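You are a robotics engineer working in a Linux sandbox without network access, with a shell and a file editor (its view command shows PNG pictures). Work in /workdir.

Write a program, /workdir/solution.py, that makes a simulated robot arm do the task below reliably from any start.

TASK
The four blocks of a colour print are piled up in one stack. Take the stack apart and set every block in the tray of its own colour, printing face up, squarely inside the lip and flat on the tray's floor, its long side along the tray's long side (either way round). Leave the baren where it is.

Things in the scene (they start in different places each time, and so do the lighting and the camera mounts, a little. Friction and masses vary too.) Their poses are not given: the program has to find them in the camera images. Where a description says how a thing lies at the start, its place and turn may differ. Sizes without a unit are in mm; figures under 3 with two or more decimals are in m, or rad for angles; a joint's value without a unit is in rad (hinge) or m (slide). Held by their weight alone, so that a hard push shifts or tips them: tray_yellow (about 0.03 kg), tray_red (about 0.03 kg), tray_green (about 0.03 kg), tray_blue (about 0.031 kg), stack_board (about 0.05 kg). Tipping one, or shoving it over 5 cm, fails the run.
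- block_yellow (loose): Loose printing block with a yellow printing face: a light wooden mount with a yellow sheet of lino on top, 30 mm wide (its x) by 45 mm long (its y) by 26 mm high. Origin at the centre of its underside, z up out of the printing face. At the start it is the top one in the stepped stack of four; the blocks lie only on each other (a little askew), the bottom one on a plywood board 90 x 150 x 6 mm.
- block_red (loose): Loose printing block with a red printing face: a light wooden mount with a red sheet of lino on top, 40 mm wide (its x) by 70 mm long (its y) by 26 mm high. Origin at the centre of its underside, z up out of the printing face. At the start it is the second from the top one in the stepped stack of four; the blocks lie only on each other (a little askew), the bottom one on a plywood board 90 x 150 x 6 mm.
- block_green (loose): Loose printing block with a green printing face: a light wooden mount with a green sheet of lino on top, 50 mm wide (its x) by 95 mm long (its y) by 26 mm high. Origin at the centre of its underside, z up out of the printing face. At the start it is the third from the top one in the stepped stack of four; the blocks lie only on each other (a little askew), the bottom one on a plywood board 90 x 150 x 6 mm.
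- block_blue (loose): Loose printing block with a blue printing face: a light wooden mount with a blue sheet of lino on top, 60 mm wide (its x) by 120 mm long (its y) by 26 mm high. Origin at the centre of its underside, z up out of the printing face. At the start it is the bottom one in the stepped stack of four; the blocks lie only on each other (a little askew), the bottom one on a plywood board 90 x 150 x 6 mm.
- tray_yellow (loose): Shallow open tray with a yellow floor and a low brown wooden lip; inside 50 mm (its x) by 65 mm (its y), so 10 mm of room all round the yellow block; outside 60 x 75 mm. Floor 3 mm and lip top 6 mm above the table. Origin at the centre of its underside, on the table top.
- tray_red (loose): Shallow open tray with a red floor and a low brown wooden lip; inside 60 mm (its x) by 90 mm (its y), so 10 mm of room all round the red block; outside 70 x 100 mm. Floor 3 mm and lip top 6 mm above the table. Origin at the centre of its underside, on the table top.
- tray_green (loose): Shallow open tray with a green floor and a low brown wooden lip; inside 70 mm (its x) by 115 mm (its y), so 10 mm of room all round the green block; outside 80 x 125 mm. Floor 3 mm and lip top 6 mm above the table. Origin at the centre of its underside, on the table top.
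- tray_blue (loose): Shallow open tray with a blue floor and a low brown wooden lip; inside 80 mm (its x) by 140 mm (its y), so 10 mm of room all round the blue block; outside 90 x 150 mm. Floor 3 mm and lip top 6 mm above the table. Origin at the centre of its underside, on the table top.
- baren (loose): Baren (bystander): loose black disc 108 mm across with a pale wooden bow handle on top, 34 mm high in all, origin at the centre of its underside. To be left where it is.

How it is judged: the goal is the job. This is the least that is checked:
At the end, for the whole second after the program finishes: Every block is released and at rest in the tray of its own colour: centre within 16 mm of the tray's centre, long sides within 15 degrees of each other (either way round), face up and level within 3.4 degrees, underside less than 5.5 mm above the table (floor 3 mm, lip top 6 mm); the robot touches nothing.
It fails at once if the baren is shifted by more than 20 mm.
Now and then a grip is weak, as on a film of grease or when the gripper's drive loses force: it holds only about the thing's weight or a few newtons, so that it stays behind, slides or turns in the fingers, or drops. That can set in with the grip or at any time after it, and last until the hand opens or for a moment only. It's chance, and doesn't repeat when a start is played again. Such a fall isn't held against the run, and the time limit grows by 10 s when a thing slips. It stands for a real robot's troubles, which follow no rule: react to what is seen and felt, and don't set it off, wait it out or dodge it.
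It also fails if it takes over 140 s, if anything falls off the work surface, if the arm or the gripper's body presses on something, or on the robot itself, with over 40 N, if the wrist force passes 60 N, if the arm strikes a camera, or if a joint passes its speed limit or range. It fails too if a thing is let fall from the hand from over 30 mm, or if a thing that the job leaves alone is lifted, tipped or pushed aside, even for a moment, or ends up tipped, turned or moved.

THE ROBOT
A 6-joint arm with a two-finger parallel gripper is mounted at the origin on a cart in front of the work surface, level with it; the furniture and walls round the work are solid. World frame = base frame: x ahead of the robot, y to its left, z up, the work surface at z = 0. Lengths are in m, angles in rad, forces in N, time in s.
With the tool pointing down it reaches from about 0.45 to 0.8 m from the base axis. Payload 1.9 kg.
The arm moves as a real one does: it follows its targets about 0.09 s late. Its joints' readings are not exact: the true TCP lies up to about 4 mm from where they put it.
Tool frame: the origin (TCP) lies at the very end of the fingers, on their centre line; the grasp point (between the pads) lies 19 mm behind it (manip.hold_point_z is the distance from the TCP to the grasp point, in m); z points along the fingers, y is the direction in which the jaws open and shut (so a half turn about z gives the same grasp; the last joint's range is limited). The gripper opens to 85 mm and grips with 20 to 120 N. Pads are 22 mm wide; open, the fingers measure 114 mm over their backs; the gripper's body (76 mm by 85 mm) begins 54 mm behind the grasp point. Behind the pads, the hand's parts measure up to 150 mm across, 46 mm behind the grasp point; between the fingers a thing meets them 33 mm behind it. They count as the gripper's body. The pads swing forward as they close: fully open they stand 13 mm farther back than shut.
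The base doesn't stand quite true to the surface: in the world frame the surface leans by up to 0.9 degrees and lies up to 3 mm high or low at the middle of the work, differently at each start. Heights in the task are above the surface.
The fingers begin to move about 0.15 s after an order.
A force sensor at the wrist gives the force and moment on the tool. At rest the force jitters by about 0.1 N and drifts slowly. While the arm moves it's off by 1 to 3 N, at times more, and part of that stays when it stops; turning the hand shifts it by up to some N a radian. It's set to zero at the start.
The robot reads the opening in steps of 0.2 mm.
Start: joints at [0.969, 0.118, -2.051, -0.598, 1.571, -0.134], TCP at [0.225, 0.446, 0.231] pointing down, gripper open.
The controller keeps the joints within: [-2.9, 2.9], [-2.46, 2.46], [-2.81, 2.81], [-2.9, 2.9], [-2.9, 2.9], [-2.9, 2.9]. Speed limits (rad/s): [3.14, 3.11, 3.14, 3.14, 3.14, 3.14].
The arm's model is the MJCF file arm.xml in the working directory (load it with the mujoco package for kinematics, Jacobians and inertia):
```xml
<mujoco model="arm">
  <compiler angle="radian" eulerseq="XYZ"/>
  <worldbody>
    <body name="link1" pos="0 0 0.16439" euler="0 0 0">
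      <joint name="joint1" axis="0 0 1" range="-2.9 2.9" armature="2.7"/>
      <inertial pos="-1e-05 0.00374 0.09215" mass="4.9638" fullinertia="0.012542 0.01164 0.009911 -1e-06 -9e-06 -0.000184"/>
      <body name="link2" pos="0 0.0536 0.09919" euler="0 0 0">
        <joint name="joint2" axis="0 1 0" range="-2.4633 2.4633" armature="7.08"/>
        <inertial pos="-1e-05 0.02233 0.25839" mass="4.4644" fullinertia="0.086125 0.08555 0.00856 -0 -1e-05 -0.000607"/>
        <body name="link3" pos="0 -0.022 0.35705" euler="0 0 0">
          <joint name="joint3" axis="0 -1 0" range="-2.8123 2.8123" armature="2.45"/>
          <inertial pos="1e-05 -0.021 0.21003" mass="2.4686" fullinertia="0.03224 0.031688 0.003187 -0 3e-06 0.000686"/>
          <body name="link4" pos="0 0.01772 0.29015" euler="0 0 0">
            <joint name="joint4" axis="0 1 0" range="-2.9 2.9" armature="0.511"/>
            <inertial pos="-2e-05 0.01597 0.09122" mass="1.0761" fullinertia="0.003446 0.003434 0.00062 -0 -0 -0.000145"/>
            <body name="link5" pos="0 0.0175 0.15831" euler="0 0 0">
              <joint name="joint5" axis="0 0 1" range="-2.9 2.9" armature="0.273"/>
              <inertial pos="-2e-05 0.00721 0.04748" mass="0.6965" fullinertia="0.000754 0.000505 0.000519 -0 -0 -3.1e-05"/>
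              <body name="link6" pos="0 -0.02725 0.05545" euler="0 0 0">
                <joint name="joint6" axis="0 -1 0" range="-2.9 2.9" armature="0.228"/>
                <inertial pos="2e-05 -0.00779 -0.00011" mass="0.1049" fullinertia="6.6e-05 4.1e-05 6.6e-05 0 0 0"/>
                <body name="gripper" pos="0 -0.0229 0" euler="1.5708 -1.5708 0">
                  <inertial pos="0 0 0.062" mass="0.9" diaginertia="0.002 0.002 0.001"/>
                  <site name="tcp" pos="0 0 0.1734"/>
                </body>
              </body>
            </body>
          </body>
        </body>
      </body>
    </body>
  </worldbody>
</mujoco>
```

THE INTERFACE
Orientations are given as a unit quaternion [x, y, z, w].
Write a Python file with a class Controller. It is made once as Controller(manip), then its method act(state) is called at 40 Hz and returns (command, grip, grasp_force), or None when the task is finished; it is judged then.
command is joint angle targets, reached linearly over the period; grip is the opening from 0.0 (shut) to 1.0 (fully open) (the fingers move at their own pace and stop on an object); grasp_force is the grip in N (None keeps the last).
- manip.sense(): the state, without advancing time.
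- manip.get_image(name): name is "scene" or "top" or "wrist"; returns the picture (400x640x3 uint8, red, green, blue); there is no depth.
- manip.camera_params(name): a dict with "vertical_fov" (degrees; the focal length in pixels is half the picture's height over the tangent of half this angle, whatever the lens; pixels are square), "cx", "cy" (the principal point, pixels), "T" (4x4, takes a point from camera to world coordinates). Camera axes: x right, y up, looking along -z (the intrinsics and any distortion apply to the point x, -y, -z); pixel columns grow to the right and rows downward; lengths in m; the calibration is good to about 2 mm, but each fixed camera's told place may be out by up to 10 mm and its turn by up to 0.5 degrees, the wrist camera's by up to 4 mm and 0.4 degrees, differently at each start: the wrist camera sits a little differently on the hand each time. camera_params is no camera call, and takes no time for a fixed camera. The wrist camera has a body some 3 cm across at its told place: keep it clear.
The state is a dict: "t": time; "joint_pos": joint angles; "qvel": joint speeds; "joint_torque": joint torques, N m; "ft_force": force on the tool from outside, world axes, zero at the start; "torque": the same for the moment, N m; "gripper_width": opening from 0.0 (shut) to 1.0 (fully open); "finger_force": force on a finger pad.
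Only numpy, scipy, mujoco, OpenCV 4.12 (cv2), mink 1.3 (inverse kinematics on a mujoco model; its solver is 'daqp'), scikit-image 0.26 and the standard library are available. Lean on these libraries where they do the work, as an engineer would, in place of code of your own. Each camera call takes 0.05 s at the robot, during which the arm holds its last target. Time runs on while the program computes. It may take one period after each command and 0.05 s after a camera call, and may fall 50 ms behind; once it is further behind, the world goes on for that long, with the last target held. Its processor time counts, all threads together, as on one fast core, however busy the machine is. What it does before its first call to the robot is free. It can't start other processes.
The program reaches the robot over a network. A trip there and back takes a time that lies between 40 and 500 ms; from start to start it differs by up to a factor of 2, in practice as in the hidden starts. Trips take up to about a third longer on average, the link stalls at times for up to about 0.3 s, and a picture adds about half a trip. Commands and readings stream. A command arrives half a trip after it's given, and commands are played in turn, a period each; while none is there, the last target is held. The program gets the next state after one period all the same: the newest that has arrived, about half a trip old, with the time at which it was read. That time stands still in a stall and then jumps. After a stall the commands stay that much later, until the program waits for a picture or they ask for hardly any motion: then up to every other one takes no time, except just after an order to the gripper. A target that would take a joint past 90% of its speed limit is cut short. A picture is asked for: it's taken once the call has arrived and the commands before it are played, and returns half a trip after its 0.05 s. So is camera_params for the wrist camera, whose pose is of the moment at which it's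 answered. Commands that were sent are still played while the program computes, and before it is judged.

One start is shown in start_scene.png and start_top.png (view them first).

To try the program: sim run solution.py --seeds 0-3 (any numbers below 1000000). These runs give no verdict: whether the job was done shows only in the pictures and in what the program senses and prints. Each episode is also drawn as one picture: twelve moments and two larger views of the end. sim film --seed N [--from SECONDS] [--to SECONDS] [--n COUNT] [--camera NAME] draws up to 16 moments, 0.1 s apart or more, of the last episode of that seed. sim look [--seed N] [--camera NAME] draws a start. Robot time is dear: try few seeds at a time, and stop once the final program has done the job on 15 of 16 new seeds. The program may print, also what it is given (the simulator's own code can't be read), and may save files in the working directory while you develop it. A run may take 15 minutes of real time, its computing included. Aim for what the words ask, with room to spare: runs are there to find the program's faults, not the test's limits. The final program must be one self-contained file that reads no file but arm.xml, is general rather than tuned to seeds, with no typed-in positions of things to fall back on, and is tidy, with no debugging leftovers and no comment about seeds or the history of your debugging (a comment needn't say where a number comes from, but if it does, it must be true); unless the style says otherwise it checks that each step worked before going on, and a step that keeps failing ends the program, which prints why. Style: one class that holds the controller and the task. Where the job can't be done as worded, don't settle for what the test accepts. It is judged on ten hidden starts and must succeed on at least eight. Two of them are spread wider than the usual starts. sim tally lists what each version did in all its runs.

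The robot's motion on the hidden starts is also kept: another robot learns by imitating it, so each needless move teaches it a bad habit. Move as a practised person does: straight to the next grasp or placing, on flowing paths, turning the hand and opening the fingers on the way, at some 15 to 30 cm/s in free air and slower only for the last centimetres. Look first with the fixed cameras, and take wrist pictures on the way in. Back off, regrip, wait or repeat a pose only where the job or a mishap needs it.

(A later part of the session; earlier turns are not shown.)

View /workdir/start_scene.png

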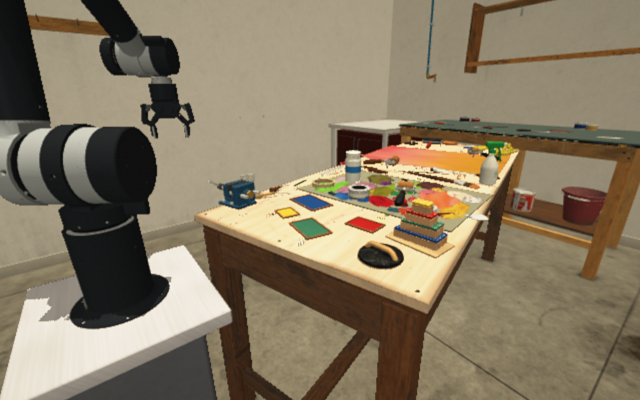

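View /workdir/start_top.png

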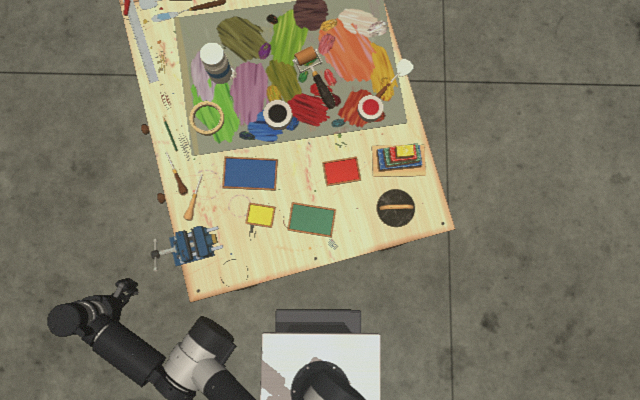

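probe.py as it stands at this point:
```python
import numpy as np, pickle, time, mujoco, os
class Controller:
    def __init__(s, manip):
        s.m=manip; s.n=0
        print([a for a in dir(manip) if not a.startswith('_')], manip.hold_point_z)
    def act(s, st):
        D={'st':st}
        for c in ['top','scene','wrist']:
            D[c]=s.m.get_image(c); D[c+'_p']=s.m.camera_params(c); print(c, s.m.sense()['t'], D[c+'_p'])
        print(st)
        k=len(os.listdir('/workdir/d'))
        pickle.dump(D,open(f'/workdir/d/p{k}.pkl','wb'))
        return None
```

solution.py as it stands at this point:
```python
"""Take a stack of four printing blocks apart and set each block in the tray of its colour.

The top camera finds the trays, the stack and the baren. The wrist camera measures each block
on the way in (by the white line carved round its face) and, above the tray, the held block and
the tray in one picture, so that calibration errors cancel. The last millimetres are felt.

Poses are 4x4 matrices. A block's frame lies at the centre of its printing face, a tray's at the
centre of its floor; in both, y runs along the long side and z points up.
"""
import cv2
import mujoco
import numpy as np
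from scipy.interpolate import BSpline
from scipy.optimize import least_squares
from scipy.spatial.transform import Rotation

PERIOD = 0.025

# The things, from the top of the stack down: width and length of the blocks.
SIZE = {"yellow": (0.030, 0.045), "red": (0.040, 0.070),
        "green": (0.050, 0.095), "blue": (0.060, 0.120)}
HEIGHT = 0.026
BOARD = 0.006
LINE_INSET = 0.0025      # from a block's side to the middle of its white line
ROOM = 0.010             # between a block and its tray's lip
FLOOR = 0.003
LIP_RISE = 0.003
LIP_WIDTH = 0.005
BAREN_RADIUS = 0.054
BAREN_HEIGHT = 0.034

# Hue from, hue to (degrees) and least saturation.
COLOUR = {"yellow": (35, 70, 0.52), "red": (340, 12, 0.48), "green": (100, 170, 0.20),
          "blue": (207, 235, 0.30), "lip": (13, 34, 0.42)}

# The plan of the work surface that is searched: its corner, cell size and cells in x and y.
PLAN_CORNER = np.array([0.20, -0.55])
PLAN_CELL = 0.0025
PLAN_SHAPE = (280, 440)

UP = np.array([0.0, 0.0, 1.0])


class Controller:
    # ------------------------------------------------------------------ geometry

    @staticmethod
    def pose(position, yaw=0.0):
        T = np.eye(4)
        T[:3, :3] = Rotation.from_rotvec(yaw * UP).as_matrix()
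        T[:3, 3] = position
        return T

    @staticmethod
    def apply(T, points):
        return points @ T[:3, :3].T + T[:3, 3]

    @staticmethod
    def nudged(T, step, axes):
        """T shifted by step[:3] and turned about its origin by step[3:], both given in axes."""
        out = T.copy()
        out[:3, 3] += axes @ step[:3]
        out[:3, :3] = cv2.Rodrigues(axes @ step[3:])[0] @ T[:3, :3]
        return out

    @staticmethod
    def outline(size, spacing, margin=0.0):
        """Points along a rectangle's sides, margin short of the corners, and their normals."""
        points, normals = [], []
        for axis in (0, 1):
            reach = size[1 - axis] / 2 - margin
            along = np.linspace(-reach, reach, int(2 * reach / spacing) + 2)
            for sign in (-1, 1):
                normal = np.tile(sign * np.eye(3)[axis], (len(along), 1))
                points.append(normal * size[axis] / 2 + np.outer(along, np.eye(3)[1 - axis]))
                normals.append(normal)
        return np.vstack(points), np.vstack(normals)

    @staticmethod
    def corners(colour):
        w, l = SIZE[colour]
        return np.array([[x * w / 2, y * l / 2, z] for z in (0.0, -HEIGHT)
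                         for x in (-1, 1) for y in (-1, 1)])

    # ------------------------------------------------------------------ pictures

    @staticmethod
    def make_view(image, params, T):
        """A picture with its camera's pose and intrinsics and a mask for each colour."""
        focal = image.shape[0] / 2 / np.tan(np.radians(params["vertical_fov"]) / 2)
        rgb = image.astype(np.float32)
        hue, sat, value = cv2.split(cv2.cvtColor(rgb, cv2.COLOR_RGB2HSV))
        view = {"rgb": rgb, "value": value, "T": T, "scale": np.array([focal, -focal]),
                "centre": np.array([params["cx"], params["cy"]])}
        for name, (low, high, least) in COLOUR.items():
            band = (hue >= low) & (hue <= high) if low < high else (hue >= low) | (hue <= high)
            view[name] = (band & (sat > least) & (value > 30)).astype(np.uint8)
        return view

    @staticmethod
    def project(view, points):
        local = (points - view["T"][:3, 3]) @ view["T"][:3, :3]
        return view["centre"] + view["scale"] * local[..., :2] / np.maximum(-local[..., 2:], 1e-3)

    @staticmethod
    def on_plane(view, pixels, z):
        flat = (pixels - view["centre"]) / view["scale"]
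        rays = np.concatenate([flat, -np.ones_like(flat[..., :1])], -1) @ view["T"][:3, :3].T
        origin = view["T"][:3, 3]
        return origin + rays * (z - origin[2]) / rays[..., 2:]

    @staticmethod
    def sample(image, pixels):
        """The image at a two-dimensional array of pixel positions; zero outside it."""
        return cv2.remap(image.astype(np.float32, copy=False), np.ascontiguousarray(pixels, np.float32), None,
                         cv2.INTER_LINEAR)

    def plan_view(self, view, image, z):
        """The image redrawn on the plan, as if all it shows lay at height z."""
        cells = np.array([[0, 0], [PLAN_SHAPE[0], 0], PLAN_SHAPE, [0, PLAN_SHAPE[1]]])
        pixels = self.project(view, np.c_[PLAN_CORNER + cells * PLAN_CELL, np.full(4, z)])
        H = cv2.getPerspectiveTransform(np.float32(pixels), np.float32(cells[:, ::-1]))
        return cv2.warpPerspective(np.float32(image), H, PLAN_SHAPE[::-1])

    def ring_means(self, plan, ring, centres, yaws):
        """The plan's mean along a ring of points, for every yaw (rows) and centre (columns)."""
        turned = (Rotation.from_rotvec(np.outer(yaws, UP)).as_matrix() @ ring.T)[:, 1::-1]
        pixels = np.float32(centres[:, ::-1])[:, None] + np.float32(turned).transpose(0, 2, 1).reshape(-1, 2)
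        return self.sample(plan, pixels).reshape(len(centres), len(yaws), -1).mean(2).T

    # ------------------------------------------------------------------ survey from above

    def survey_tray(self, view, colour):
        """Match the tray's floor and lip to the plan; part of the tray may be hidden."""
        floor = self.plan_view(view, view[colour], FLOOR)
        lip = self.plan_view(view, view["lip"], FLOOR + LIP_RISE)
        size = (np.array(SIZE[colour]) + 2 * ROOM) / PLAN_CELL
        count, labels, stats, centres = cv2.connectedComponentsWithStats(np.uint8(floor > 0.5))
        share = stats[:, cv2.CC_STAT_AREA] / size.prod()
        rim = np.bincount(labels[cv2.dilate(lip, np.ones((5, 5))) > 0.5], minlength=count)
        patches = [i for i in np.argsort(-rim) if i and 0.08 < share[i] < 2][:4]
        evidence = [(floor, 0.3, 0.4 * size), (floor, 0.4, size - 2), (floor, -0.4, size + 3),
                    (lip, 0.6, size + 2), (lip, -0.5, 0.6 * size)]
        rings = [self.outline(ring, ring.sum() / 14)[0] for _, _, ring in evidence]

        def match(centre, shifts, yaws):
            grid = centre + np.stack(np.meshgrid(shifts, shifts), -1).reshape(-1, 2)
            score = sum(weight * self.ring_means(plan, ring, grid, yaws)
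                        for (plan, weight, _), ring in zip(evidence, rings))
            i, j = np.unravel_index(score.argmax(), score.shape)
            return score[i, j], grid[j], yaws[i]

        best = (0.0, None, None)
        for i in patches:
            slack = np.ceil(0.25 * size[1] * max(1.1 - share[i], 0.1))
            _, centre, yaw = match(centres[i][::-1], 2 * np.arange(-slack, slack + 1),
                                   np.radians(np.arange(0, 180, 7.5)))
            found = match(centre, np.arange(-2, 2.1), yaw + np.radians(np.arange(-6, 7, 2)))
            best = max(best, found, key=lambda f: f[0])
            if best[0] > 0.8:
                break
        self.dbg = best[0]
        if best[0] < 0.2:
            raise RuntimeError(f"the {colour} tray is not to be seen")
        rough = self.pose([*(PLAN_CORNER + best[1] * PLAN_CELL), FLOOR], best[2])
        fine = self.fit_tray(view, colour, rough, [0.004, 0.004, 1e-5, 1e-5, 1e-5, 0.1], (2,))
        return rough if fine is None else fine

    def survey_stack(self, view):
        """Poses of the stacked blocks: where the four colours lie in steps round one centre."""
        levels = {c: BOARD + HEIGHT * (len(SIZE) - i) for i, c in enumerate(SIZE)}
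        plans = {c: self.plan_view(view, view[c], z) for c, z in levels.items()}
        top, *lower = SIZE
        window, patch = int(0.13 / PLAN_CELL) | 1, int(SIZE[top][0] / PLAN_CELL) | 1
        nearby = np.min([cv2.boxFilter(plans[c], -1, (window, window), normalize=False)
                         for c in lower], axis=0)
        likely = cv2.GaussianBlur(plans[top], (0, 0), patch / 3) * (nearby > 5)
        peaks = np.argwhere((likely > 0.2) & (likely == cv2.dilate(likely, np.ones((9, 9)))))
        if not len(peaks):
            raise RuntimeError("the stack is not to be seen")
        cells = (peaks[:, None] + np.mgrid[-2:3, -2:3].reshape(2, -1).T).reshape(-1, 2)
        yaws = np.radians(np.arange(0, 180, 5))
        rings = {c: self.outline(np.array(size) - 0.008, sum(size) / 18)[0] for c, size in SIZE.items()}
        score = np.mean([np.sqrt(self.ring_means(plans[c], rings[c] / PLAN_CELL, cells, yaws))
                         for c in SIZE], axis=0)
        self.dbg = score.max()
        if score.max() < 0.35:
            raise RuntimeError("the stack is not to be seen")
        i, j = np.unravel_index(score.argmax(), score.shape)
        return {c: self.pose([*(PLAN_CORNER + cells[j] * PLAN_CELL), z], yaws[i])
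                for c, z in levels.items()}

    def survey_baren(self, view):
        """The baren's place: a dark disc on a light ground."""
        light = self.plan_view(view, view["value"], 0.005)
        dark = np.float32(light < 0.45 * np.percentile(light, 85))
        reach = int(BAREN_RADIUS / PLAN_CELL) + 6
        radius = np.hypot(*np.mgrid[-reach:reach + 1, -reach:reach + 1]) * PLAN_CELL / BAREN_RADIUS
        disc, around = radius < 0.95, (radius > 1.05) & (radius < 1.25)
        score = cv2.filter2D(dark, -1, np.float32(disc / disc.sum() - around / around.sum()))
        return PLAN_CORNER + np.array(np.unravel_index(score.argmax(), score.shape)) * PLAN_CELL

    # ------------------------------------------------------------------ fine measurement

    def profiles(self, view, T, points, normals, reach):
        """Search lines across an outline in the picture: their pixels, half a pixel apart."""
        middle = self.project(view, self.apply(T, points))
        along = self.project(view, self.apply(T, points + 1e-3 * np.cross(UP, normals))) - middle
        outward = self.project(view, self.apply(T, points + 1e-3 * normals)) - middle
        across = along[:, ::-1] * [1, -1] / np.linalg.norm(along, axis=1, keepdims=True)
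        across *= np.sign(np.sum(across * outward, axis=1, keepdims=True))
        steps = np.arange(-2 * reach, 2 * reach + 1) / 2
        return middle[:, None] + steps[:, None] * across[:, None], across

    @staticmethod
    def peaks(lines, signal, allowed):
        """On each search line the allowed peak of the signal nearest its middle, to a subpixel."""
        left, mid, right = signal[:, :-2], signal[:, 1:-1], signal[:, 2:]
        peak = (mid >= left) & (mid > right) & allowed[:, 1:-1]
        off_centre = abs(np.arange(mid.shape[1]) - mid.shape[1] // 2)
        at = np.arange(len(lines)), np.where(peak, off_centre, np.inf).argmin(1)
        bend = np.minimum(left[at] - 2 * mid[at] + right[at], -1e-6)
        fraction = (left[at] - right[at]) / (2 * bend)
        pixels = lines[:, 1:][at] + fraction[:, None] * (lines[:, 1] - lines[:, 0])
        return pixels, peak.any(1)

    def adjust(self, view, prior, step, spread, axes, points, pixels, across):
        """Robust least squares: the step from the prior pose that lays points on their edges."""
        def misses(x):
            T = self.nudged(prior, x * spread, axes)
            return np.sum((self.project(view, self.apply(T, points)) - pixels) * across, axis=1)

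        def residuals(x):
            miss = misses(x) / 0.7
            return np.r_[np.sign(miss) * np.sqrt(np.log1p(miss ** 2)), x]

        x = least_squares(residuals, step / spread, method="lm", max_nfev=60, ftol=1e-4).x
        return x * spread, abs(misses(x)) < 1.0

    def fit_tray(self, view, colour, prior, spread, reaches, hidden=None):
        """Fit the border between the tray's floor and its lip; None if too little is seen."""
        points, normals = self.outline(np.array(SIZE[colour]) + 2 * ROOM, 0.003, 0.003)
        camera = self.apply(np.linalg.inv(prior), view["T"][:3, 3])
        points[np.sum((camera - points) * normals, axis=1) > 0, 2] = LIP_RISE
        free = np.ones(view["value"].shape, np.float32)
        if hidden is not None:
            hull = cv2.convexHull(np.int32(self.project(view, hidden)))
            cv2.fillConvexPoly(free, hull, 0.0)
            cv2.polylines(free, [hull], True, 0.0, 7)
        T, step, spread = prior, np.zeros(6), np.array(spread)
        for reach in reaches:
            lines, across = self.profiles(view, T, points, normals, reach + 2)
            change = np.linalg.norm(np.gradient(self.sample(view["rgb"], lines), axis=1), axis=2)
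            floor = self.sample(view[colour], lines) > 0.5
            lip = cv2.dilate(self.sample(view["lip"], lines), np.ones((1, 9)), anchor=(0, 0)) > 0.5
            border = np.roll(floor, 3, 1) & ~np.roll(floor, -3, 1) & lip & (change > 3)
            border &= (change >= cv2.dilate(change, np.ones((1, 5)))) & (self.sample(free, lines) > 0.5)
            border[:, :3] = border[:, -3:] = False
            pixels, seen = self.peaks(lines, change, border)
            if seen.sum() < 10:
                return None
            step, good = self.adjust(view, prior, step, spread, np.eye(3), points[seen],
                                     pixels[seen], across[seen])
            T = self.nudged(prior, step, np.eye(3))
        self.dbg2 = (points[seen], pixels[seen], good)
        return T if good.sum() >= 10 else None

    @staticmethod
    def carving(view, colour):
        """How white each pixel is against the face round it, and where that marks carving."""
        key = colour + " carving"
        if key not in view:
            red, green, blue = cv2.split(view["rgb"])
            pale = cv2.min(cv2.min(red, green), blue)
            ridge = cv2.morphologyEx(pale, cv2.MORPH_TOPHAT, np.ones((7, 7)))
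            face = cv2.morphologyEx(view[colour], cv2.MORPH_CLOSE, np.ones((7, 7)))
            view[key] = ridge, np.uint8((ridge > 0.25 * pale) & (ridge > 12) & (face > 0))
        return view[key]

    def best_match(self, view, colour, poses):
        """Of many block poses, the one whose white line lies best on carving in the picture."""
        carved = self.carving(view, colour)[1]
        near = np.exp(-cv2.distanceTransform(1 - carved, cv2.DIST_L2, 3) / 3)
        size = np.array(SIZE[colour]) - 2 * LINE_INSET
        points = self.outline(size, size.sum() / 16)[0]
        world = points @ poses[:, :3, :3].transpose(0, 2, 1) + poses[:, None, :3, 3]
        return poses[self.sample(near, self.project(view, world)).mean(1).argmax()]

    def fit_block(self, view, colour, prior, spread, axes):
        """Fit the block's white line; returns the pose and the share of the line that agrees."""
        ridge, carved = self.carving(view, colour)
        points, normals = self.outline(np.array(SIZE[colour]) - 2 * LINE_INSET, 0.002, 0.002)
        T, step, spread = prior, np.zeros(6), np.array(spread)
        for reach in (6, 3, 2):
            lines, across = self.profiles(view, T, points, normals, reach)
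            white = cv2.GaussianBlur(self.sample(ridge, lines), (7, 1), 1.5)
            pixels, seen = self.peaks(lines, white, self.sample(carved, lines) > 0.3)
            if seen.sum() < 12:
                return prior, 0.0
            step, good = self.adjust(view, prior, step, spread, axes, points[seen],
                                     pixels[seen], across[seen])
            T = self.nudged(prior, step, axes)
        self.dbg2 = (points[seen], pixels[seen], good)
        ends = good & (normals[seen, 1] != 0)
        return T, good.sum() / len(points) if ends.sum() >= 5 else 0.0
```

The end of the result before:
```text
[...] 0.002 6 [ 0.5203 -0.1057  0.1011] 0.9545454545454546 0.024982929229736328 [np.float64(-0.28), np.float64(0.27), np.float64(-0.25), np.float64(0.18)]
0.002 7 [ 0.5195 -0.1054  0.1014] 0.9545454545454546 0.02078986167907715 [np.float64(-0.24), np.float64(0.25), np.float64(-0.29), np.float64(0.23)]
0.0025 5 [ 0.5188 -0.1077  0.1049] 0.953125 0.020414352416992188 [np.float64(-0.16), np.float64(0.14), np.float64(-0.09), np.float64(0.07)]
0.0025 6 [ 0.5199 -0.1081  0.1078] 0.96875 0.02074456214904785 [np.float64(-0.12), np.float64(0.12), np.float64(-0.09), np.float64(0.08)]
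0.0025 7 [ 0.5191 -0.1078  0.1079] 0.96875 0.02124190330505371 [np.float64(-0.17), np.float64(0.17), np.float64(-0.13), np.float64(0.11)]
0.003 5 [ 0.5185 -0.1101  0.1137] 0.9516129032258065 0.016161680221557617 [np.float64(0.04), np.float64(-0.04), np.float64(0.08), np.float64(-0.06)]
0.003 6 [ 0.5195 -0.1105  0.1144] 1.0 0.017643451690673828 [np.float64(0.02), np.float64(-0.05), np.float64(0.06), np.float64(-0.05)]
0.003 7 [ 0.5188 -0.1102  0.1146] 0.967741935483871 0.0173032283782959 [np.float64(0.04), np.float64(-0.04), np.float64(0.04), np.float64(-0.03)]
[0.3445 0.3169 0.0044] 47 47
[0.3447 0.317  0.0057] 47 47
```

```bash
cd /workdir; python - <<'E'
s=open('solution.py').read()
s=s.replace("LINE_INSET = 0.0025 ","LINE_INSET = 0.003  ").replace("import mujoco\n","import mink\nimport mujoco\n")
s=s.replace('''UP = np.array([0.0, 0.0, 1.0])


class Controller:
''','''MAX_OPENING = 0.085
GRIP_FORCE = 25.0
GRIP_DEPTH = 0.016       # how far the fingertips reach below a block's upper side
LOOK_HEIGHT = 0.050      # of the fingertips above a block when it is measured
CARRY_HEIGHT = 0.060     # of a carried block's underside above the table
SPEED = 0.28
ACCELERATION = 0.9
TURN_SPEED = 1.5
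TOUCH_SPEED = 0.012
TOUCH_FORCE = 3.0
BUMP_FORCE = 10.0
WRIST_RANGE = 2.75
MAX_HAND_TILT = 0.45
TRIES = 5

UP = np.array([0.0, 0.0, 1.0])
DOWNWARD = np.diag([1.0, -1.0, -1.0])


class Controller:
    def __init__(self, manip):
        cv2.setNumThreads(1)
        self.arm = mink.Configuration(mujoco.MjModel.from_xml_path("arm.xml"))
        self.reach = mink.FrameTask("tcp", "site", position_cost=1.0, orientation_cost=0.3)
        self.limits = [mink.ConfigurationLimit(self.arm.model)]
        self.manip = manip
        self.state = None
        self.joints = None       # commanded joint angles
        self.hand = None         # commanded tool pose
        self.opening = MAX_OPENING
        self.lens = None         # the wrist camera's intrinsics
        self.mount = None        # the wrist camera's pose in the tool frame
        self.blocks, self.trays, self.baren = {}, {}, None
        self.steps = self.task()

    def act(self, state):
        self.state = state
        try:
            next(self.steps)
        except StopIteration:
            return None
        except RuntimeError as reason:
            print(f"Stopped: {reason}")
            return None
        return self.joints, self.opening / MAX_OPENING, GRIP_FORCE

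    # ------------------------------------------------------------------ the task

    def task(self):
        self.survey()
        for colour in SIZE:
            yield from self.put_away(colour)
        yield from self.move([], self.raised(self.hand, 0.06))
        print("All four blocks lie in their trays.")

    def survey(self):
        self.joints = np.array(self.state["joint_pos"])
        self.hand = self.tool_pose(self.joints)
        self.lens = self.manip.camera_params("wrist")
        self.mount = np.linalg.inv(self.hand) @ self.lens["T"]
        params = self.manip.camera_params("top")
        view = self.make_view(self.manip.get_image("top"), params, params["T"])
        self.trays = {colour: self.survey_tray(view, colour) for colour in SIZE}
        self.blocks = self.survey_stack(view)
        self.baren = self.survey_baren(view)

    def put_away(self, colour):
        """Bring one block into its tray, starting afresh from wherever a mishap leaves it."""
        trouble = None if (yield from self.look_on_stack(colour)) else "it is not on the stack"
        for _ in range(TRIES):
            if trouble:
                print(f"{colour} block: {trouble}")
                yield from self.search(colour)
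                if self.seated(colour):
                    return
            trouble = (yield from self.pick(colour)) or (yield from self.place(colour))
            if not trouble:
                return
        raise RuntimeError(f"the {colour} block failed {TRIES} times; the last time {trouble}")

    def look_on_stack(self, colour):
        """Go to just above the uppermost block and measure it; False if it is not there."""
        order = list(SIZE)
        first = colour == order[0]
        expected = self.blocks[colour]
        # The camera rides on the hand's right, from where the bench vice hides the least.
        heading = -np.pi / 2 if first else self.heading(self.hand)
        grasp = self.handiest([self.grasp_pose(expected, quarter) for quarter in (1, 3)], heading)
        yield from self.travel(self.raised(grasp, GRIP_DEPTH + LOOK_HEIGHT), SIZE[colour][0])
        view = self.wrist_view()
        shifts = np.arange(-0.024, 0.0241, 0.002) if first else np.arange(-0.014, 0.0141, 0.002)
        poses = self.variants(expected, np.eye(3), {0: shifts, 1: shifts, 5: np.arange(-5, 6) * 0.05})
        block, quality = self.fit_block(view, colour, self.best_match(view, colour, poses),
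                                        [0.01, 0.01, 0.006, 0.003, 0.003, 0.2], np.eye(3))
        self.note("stack", colour, view, block, quality, expected)
        if quality < 0.45:
            return False
        if first:
            shift = block[:3, 3] - expected[:3, 3]
            self.baren += shift[:2]
            for tray in self.trays.values():
                tray[:3, 3] += shift
        for level, below in enumerate(order[order.index(colour):]):
            self.blocks[below] = self.raised(self.levelled(block), -level * HEIGHT)
        return True

    def pick(self, colour):
        """Grip the block from above; returns what went wrong, if anything."""
        block = self.blocks[colour]
        grasp, span = self.choose_grasp(colour)
        self.open_for(span)
        back = -grasp[:3, 2]
        via = [grasp[:3, 3] + 0.050 * back, grasp[:3, 3] + 0.035 * back]
        if (yield from self.move(via, grasp, slow=(0.012, 0.07), stop=self.force_guard(BUMP_FORCE))):
            return "the fingers struck something"
        self.opening = 0.0
        yield from self.wait(1.5, lambda: self.state["finger_force"] > 0.5 * GRIP_FORCE
                             or self.width() < span - 0.005)
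        self.note("grip", colour)
        if abs(self.width() - span) > 0.005:
            return "the fingers did not close on it"
        self.span = span
        self.held = np.linalg.inv(grasp) @ block
        return None

    def place(self, colour):
        """Carry the held block to its tray and set it down; returns what went wrong, if anything."""
        def lost():
            return self.width() < self.span - 0.006

        tray = self.trays[colour]
        hover = self.raised(self.release_pose(colour), CARRY_HEIGHT - FLOOR)
        start, goal = self.hand[:3, 3], hover[:3, 3]
        top = np.r_[start[:2], max(start[2] + 0.03, goal[2] + 0.005)]
        away = (goal - start) * [1, 1, 0]
        away *= min(0.6, 0.12 / max(np.linalg.norm(away), 1e-6))
        if (yield from self.move([(start + top) / 2, top, top + away], hover, stop=lost)) or lost():
            self.blocks[colour] = self.tool_pose(self.state["joint_pos"]) @ self.held
            return "it slipped out of the fingers"

        view = self.wrist_view()
        self.measure_held(view, colour)
        self.measure_tray(view, colour)
        down = self.release_pose(colour)
        bumped = self.force_guard(BUMP_FORCE)
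        touched = self.touch_guard(down)
        yield from self.move([down[:3, 3] + 0.04 * UP, down[:3, 3] + 0.025 * UP],
                             self.raised(down, -0.005), slow=(0.009, TOUCH_SPEED),
                             stop=lambda: touched() or bumped() or lost(), brake=False)
        self.note("touch", colour, down)
        self.blocks[colour] = self.hand @ self.held
        if lost():
            return "it slipped out of the fingers"
        self.opening = min(self.span + 0.02, MAX_OPENING)
        yield from self.wait(1.0, lambda: self.width() > self.span + 0.003)
        return None if self.check_placed(colour) else "it does not lie properly in its tray"

    def measure_held(self, view, colour):
        """Update the block's pose in the hand: it may have slid, or turned about the jaws' axis."""
        tool = view["tool"]
        axes, expected = tool[:3, :3], tool @ self.held
        block, quality = self.fit_block(view, colour, expected,
                                        [0.002, 0.004, 0.002, 0.005, 0.01, 0.015], axes)
        self.note("held", colour, view, block, quality, expected)
        poses = self.variants(expected, axes, {0: np.arange(-6, 7) * 0.0025, 2: np.arange(-2, 8) * 0.0025,
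                                               4: np.arange(-14, 15) * 0.08})
        moved, moved_quality = self.fit_block(view, colour, self.best_match(view, colour, poses),
                                              [0.005, 0.004, 0.005, 0.005, 0.2, 0.015], axes)
        self.note("held2", colour, view, moved, moved_quality, expected)
        if moved_quality > 1.15 * quality:
            block, quality = moved, moved_quality
        self.blocks[colour] = block if quality > 0.2 else expected
        self.held = np.linalg.inv(tool) @ self.blocks[colour]

    def measure_tray(self, view, colour, reaches=(22, 8, 3)):
        hidden = self.apply(self.blocks[colour], self.corners(colour))
        tray = self.fit_tray(view, colour, self.trays[colour],
                             [0.008, 0.008, 0.004, 0.003, 0.003, 0.06], reaches, hidden)
        self.note("tray", colour, view, tray, 0, self.trays[colour])
        if tray is not None:
            self.trays[colour] = self.levelled(tray)

    def check_placed(self, colour):
        """Look at the block just released, between the opening fingers."""
        view = self.wrist_view()
        expected = self.levelled(self.blocks[colour])
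        shifts = np.arange(-4, 5) * 0.0015
        poses = self.variants(expected, np.eye(3), {0: shifts, 1: shifts, 2: [-0.003, 0.0]})
        block, quality = self.fit_block(view, colour, self.best_match(view, colour, poses),
                                        [0.005, 0.005, 0.003, 0.01, 0.01, 0.1], np.eye(3))
        self.note("placed", colour, view, block, quality, expected)
        if quality < 0.2:
            return False
        self.blocks[colour] = block
        self.measure_tray(view, colour, (8, 3))
        return self.seated(colour)

    def seated(self, colour):
        """Whether the block lies face up, squarely and clear of the lip, on its tray's floor."""
        block = np.linalg.inv(self.trays[colour]) @ self.blocks[colour]
        underside = self.apply(block, self.corners(colour)[4:])
        gap = np.min(np.array(SIZE[colour]) / 2 + ROOM - abs(underside[:, :2]))
        self.note("seated", colour, block, gap)
        return (gap > 0.002 and block[2, 2] > np.cos(0.12) and abs(block[1, 1]) > np.cos(0.1)
                and abs(block[2, 3] - HEIGHT) < 0.01)

    def search(self, colour):
        """Find a block that is not where it should be, from above where it was last."""
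        raise RuntimeError("search")

    # ------------------------------------------------------------------ grasps

    def grasp_pose(self, block, quarter):
        """The hand over a block's centre; at odd quarter turns the jaws span the block's width."""
        grasp = self.pose(-GRIP_DEPTH * UP, quarter * np.pi / 2)
        grasp[:3, :3] = grasp[:3, :3] @ DOWNWARD
        return block @ grasp

    def choose_grasp(self, colour):
        grasps = [self.grasp_pose(self.blocks[colour], quarter) for quarter in (1, 3)]
        return self.handiest(grasps, self.heading(self.hand)), SIZE[colour][0]

    def release_pose(self, colour):
        """The hand's pose that puts the held block down in the middle of its tray."""
        options = [self.trays[colour] @ self.pose(HEIGHT * UP, yaw) for yaw in (0, np.pi)]
        return self.handiest([o @ np.linalg.inv(self.held) for o in options], self.heading(self.hand))

    def handiest(self, poses, heading):
        """Of several hand poses, the one nearest a heading that the last joint allows."""
        def cost(T):
            twist = abs(self.heading(T) - np.arctan2(T[1, 3], T[0, 3]))
            return abs(self.heading(T) - heading) + 10 * (twist > WRIST_RANGE)
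        return min(poses, key=cost)

    # ------------------------------------------------------------------ motion

    def tool_pose(self, joints):
        self.arm.update(np.asarray(joints))
        return self.arm.get_transform_frame_to_world("tcp", "site").as_matrix()

    def command(self, hand):
        self.arm.update(self.joints)
        self.reach.set_target(mink.SE3.from_matrix(hand))
        for _ in range(3):
            velocity = mink.solve_ik(self.arm, [self.reach], PERIOD, "daqp", 1e-6, limits=self.limits)
            self.arm.integrate_inplace(velocity, PERIOD)
        most = 2.4 * PERIOD
        self.joints = self.joints + np.clip(self.arm.q - self.joints, -most, most)
        self.hand = hand

    def width(self):
        return self.state["gripper_width"] * MAX_OPENING

    def open_for(self, span):
        self.opening = min(span + 0.028, MAX_OPENING)

    def wait(self, seconds, until):
        for _ in range(int(seconds / PERIOD)):
            if until():
                return
            yield

    def force_guard(self, limit):
        """A test for the wrist force straying by more than limit from what it is now."""
        rest = np.array(self.state["ft_force"])
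        return lambda: np.linalg.norm(self.state["ft_force"] - rest) > limit

    def touch_guard(self, down):
        """A test for the floor pushing back, once the hand has slowed down near its goal."""
        recent = []

        def touched():
            recent.append(self.state["ft_force"][2])
            near = self.hand[2, 3] < down[2, 3] + 0.003
            return near and recent[-1] - np.median(recent[-16:]) > TOUCH_FORCE
        return touched

    def travel(self, goal, span):
        """Move the empty hand up and over to a goal, setting the fingers for span on the way."""
        start, end = self.hand[:3, 3], goal[:3, 3]
        via = []
        if start[2] < end[2] + 0.03:
            way = (end - start) * [1, 1, 0]
            way *= min(0.85, 0.14 / max(np.linalg.norm(way), 1e-6))
            via = [start + 0.03 * UP, start + 0.06 * UP, end - way + 0.01 * UP]

        def set_fingers():
            if self.hand[2, 3] > start[2] + 0.03 or not via:
                self.open_for(span)
        yield from self.move(via, goal, stop=set_fingers)

    def move(self, via, goal, slow=(0.0, SPEED), stop=lambda: False, brake=True):
        """Follow a spline, drawn by the via points, to the goal; True if stop() ended it early.

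        slow gives a last stretch and its speed. After a stop the hand either brakes along its
        path or, without brake, goes back to where it was when the stop was sensed.
        """
        poses = self.trajectory(via, goal, slow)
        for i, hand in enumerate(poses):
            self.command(hand)
            yield
            if stop():
                if brake:
                    for ahead in (1, 2, 3, 3, 4, 4):
                        self.command(poses[min(i + ahead, len(poses) - 1)])
                        yield
                else:
                    self.command(self.raised(hand, self.tool_pose(self.state["joint_pos"])[2, 3] - hand[2, 3]))
                return True
        return False

    def trajectory(self, via, goal, slow):
        """The hand's poses, a period apart, within the limits of speed, turning and acceleration."""
        points = np.array([self.hand[:3, 3], *via, goal[:3, 3]])
        degree = min(3, len(points) - 1)
        knots = np.r_[np.zeros(degree), np.linspace(0, 1, len(points) - degree + 1), np.ones(degree)]
        path = BSpline(knots, points, degree)(np.linspace(0, 1, 200))
        length = np.maximum(np.linalg.norm(np.diff(path, axis=0), axis=1), 1e-7)
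        run = np.r_[0, np.cumsum(length)]
        spare = min(0.015, 0.25 * run[-1])
        share = np.clip((run - spare) / (run[-1] - 2 * spare), 0, 1)
        share = share ** 2 * (3 - 2 * share)
        first, last = self.attitude(self.hand), self.attitude(goal)
        track = np.c_[path, first + np.outer(share, last - first)]

        tangent = np.diff(path, axis=0) / length[:, None]
        bend = np.r_[0, np.linalg.norm(np.diff(tangent, axis=0), axis=1) / length[1:], 0]
        turning = np.linalg.norm(np.gradient(track[:, 3:], run, axis=0), axis=1)
        speed = np.min([np.where(run[-1] - run < slow[0], slow[1], SPEED),
                        np.sqrt(ACCELERATION / (bend + 1e-6)), TURN_SPEED / (turning + 1e-6)], axis=0)
        speed[[0, -1]] = 0
        speed = np.sqrt(np.min(speed ** 2 + 2 * ACCELERATION * abs(run[:, None] - run), axis=1))
        times = np.r_[0, np.cumsum(2 * length / (speed[:-1] + speed[1:]))]
        window = np.hanning(8)[1:-1]
        clock = np.arange(2 - len(window), times[-1] / PERIOD + len(window)) * PERIOD
        track = np.transpose([np.convolve(np.interp(clock, times, column), window / window.sum(), "valid")
                              for column in track.T])
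        poses = np.tile(np.eye(4), (len(track), 1, 1))
        poses[:, :3, 3] = track[:, :3]
        tilts = Rotation.from_rotvec(track[:, 3:] * [1, 1, 0])
        poses[:, :3, :3] = (tilts * Rotation.from_rotvec(track[:, 3:] * UP)).as_matrix() @ DOWNWARD
        return poses

''')
s=s.replace('''    @staticmethod
    def apply(''','''    @staticmethod
    def raised(T, height):
        out = T.copy()
        out[2, 3] += height
        return out

    def levelled(self, T):
        return self.pose(T[:3, 3], np.arctan2(-T[0, 1], T[1, 1]))

    @staticmethod
    def attitude(hand):
        """The hand's tilt from straight down (a rotation vector's x and y) and its heading.

        The heading stays within half a turn of the direction from the base, as the last joint does.
        """
        axis = np.cross(UP, -hand[:3, 2])
        tilt = axis / np.sinc(np.arccos(np.clip(-hand[2, 2], -1, 1)) / np.pi)
        x = Rotation.from_rotvec(-tilt).apply(hand[:3, 0])
        azimuth = np.arctan2(hand[1, 3], hand[0, 3])
        twist = (np.arctan2(x[1], x[0]) - azimuth + np.pi) % (2 * np.pi) - np.pi
        return np.r_[tilt[:2], azimuth + twist]

    def heading(self, hand):
        return self.attitude(hand)[2]

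    @staticmethod
    def variants(T, axes, ranges):
        """T nudged by every combination of the values given for some of the six components."""
        grid = np.meshgrid(*[ranges.get(i, [0.0]) for i in range(6)])
        steps = np.stack(grid, -1).reshape(-1, 6)
        poses = np.tile(T, (len(steps), 1, 1))
        poses[:, :3, 3] += steps[:, :3] @ axes.T
        poses[:, :3, :3] = Rotation.from_rotvec(steps[:, 3:] @ axes.T).as_matrix() @ T[:3, :3]
        return poses

    @staticmethod
    def apply(''')
s=s.replace('''    @staticmethod
    def project(''','''    def wrist_view(self):
        image = self.manip.get_image("wrist")
        self.state = self.manip.sense()
        tool = self.tool_pose(self.state["joint_pos"])
        return dict(self.make_view(image, self.lens, tool @ self.mount), tool=tool)

    @staticmethod
    def project(''')
open('solution.py','w').write(s)
E
cat > devtail.py <<'E'


import pickle, os, time
Base = Controller
class Controller(Base):
    def __init__(s, manip):
        super().__init__(manip); s.log=[]; s.notes=[]; s.dbg2=None
        np.set_printoptions(precision=1,suppress=True,linewidth=200)
    def note(s, what, colour, *a):
        t=s.state['t']; msg=''
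        if what in('stack','held','held2','tray','placed','found'):
            view,T,q,E=a
            if T is not None:
                d=np.linalg.inv(E)@T; rv=np.degrees(Rotation.from_matrix(d[:3,:3]).as_rotvec())
                msg=f"q={q:.2f} n={s.dbg2[2].sum()}/{len(s.dbg2[2])} p={T[:3,3]*1e3} d={d[:3,3]*1e3} r={rv}"
            else: msg='NONE'
            s.notes.append((what,colour,t,view['rgb'].astype(np.uint8),view['T'],view['tool'],T,E,s.dbg2))
        elif what=='grip': msg=f"w={s.width()*1e3:.1f} f={s.state['finger_force']:.1f} F={s.state['ft_force']}"
        elif what=='touch': msg=f"dz={(s.hand[2,3]-a[0][2,3])*1e3:.1f} F={s.state['ft_force']}"
        elif what=='seated': msg=f"p={a[0][:3,3]*1e3} yaw={np.degrees(np.arcsin(a[0][0,1])):.1f} gap={a[1]*1e3:.1f}"
        else: msg=str(a)
        if VERB or what in('seated','found','touch'): print(f"{t:.1f} {what} {colour} {msg}")
    def act(s, st):
        try: r=super().act(st)
        except Exception:
            import traceback; print(traceback.format_exc()); r=None
        s.log.append((st,s.hand,s.opening))
        if r is None:
            k=len(os.listdir('/workdir/d')); pickle.dump((s.notes,s.log,s.lens),open(f'/workdir/d/r{k}_{int(s.baren[1]*1e4)%1000}.pkl','wb')); print('saved',k)
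        return r
E
cat > mk.sh <<'E'
(cat solution.py; echo "VERB=${1:-1}"; cat devtail.py; [ -n "$2" ] && cat $2) > dev.py
E
sh mk.sh; sim run dev.py --seeds 0
```

```text
seed 0: ran (29.44 s, 0.62 s of it while the program computed)
  peaks (forces smoothed over 0.04 s; joint_speed as a share of its limit): {'wrist_N': 15.89, 'joint_speed': 0.4}
  printed:
    2.9 stack yellow q=0.98 n=61/61 p=[441.5 212.7 117.9] d=[-6.   2.7  7.9] r=[ 0.  -0.   4.4]
    4.2 grip yellow w=29.0 f=26.0 F=[ 1.3 -1.9  2.7]
    6.4 held yellow q=0.98 n=61/62 p=[ 448.  -193.7   93.8] d=[-0.8  0.3 -0.4] r=[ 0.3 -0.   0. ]
    6.4 held2 yellow q=0.98 n=61/62 p=[ 448.1 -193.5   93.5] d=[-0.8  0.5 -0.7] r=[ 0.6 -0.   0.1]
    6.4 tray yellow q=0.00 n=49/49 p=[ 453.5 -199.1    6.5] d=[-5.3  2.4 -4.4] r=[-0.  -0.   0.2]
    7.6 touch yellow dz=-0.1 F=[-2.8  0.1 12.4]
    7.9 placed yellow q=1.00 n=62/62 p=[ 454.6 -200.2   32.3] d=[ 1.2 -0.8 -0.1] r=[ 0.3 -0.  -0.2]
    7.9 tray yellow q=0.00 n=38/39 p=[ 453.9 -198.3    6.5] d=[-0.2 -0.9  0. ] r=[-0.  -0.   0.1]
    7.9 seated yellow p=[-1.   1.7 25.8] yaw=-0.3 gap=8.3
    10.3 stack red q=0.96 n=94/94 p=[441.4 213.8  91.1] d=[-0.1  1.1 -0.7] r=[ 0.  0. -1.]
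    11.5 grip red w=38.9 f=25.2 F=[ 0.8 -1.6  1.8]
    13.1 held red q=1.00 n=98/98 p=[558.1 -11.8  94.3] d=[-0.8 -1.1  0. ] r=[ 0.4 -0.1  0.1]
    13.1 held2 red q=1.00 n=98/98 p=[558.1 -11.8  94.2] d=[-0.8 -1.1 -0.1] r=[ 0.5 -0.1  0.1]
    13.1 tray red q=0.00 n=56/57 p=[561.8 -14.3   7.6] d=[ 2.3 -2.7 -3.2] r=[ 0.  -0.   0.6]
    14.2 touch red dz=0.5 F=[-2.9 -1.6  9.3]
    14.6 placed red q=1.00 n=98/98 p=[562.9 -15.3  33.8] d=[ 1.1 -1.1 -0.3] r=[ 0.4 -0.1 -0.3]
    14.6 tray red q=0.00 n=42/43 p=[562.1 -14.    7.7] d=[0.4 0.3 0.1] r=[0.1 0.  0. ]
    14.6 seated red p=[ 0.7 -1.4 26.1] yaw=0.3 gap=8.7
    16.3 stack green q=0.98 n=129/129 p=[442.7 213.7  65.8] d=[ 1.3 -0.2  0.7] r=[ 0.1 -0.  -4. ]
    17.6 grip green w=48.8 f=25.6 F=[-1.  -1.5  7.6]
    18.9 held green q=0.94 n=124/125 p=[436.7  42.5  94.1] d=[-0.8 -0.8 -0.9] r=[ 0.5 -0.2  0.1]
    18.9 held2 green q=0.94 n=124/125 p=[436.7  42.5  94.1] d=[-0.8 -0.8 -0.9] r=[ 0.6 -0.2  0.1]
    18.9 tray green q=0.00 n=36/36 p=[440.9  40.3   8.1] d=[-4.   1.3 -2.7] r=[-0.  -0.   0.6]
    20.1 touch green dz=-0.2 F=[-2.4 -2.   7.3]
    20.5 placed green q=0.99 n=131/131 p=[441.8  39.4  33.8] d=[ 1.1 -0.7 -0.1] r=[ 0.4 -0.2 -0.2]
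    20.5 tray green q=0.00 n=50/51 p=[441.1  40.9   7.4] d=[-0.1 -0.6 -0.7] r=[-0. -0.  0.]
    20.5 seated green p=[-0.9  1.3 26.5] yaw=-0.2 gap=8.8
    22.0 stack blue q=0.97 n=161/161 p=[443.5 216.4  38.8] d=[ 0.8  2.7 -1. ] r=[ 0.2 -0.  -0.2]
    23.2 grip blue w=58.4 f=25.4 F=[-1.6 -1.9 10.3]
    25.5 held blue q=0.80 n=133/133 p=[ 588.8 -183.3   94. ] d=[-0.8 -0.8 -0.3] r=[ 0.6 -0.1  0.1]
    25.5 held2 blue q=0.80 n=133/133 p=[ 588.8 -183.3   94. ] d=[-0.8 -0.8 -0.3] r=[ 0.6 -0.1  0.1]
    25.5 tray blue q=0.00 n=36/36 p=[ 593.7 -186.5    7.4] d=[-4.2  1.2 -3.5] r=[-0.  -0.   0.7]
    26.7 touch blue dz=-0.4 F=[-1.3 -2.   5.6]
    27.4 placed blue q=0.90 n=150/150 p=[ 594.6 -187.2   33.2] d=[ 1.1 -0.6  0.2] r=[ 0.4 -0.1 -0.1]
    27.4 tray blue q=0.00 n=75/75 p=[ 594.1 -185.     7. ] d=[-0.3 -1.5 -0.4] r=[-0.1 -0.   0.1]
    27.4 seated blue p=[-0.8  2.1 26.2] yaw=-0.1 gap=8.0
    All four blocks lie in their trays.
    saved 2
seed 0 drawn, picture: /workdir/pics/film_3_0.png
1 run
```

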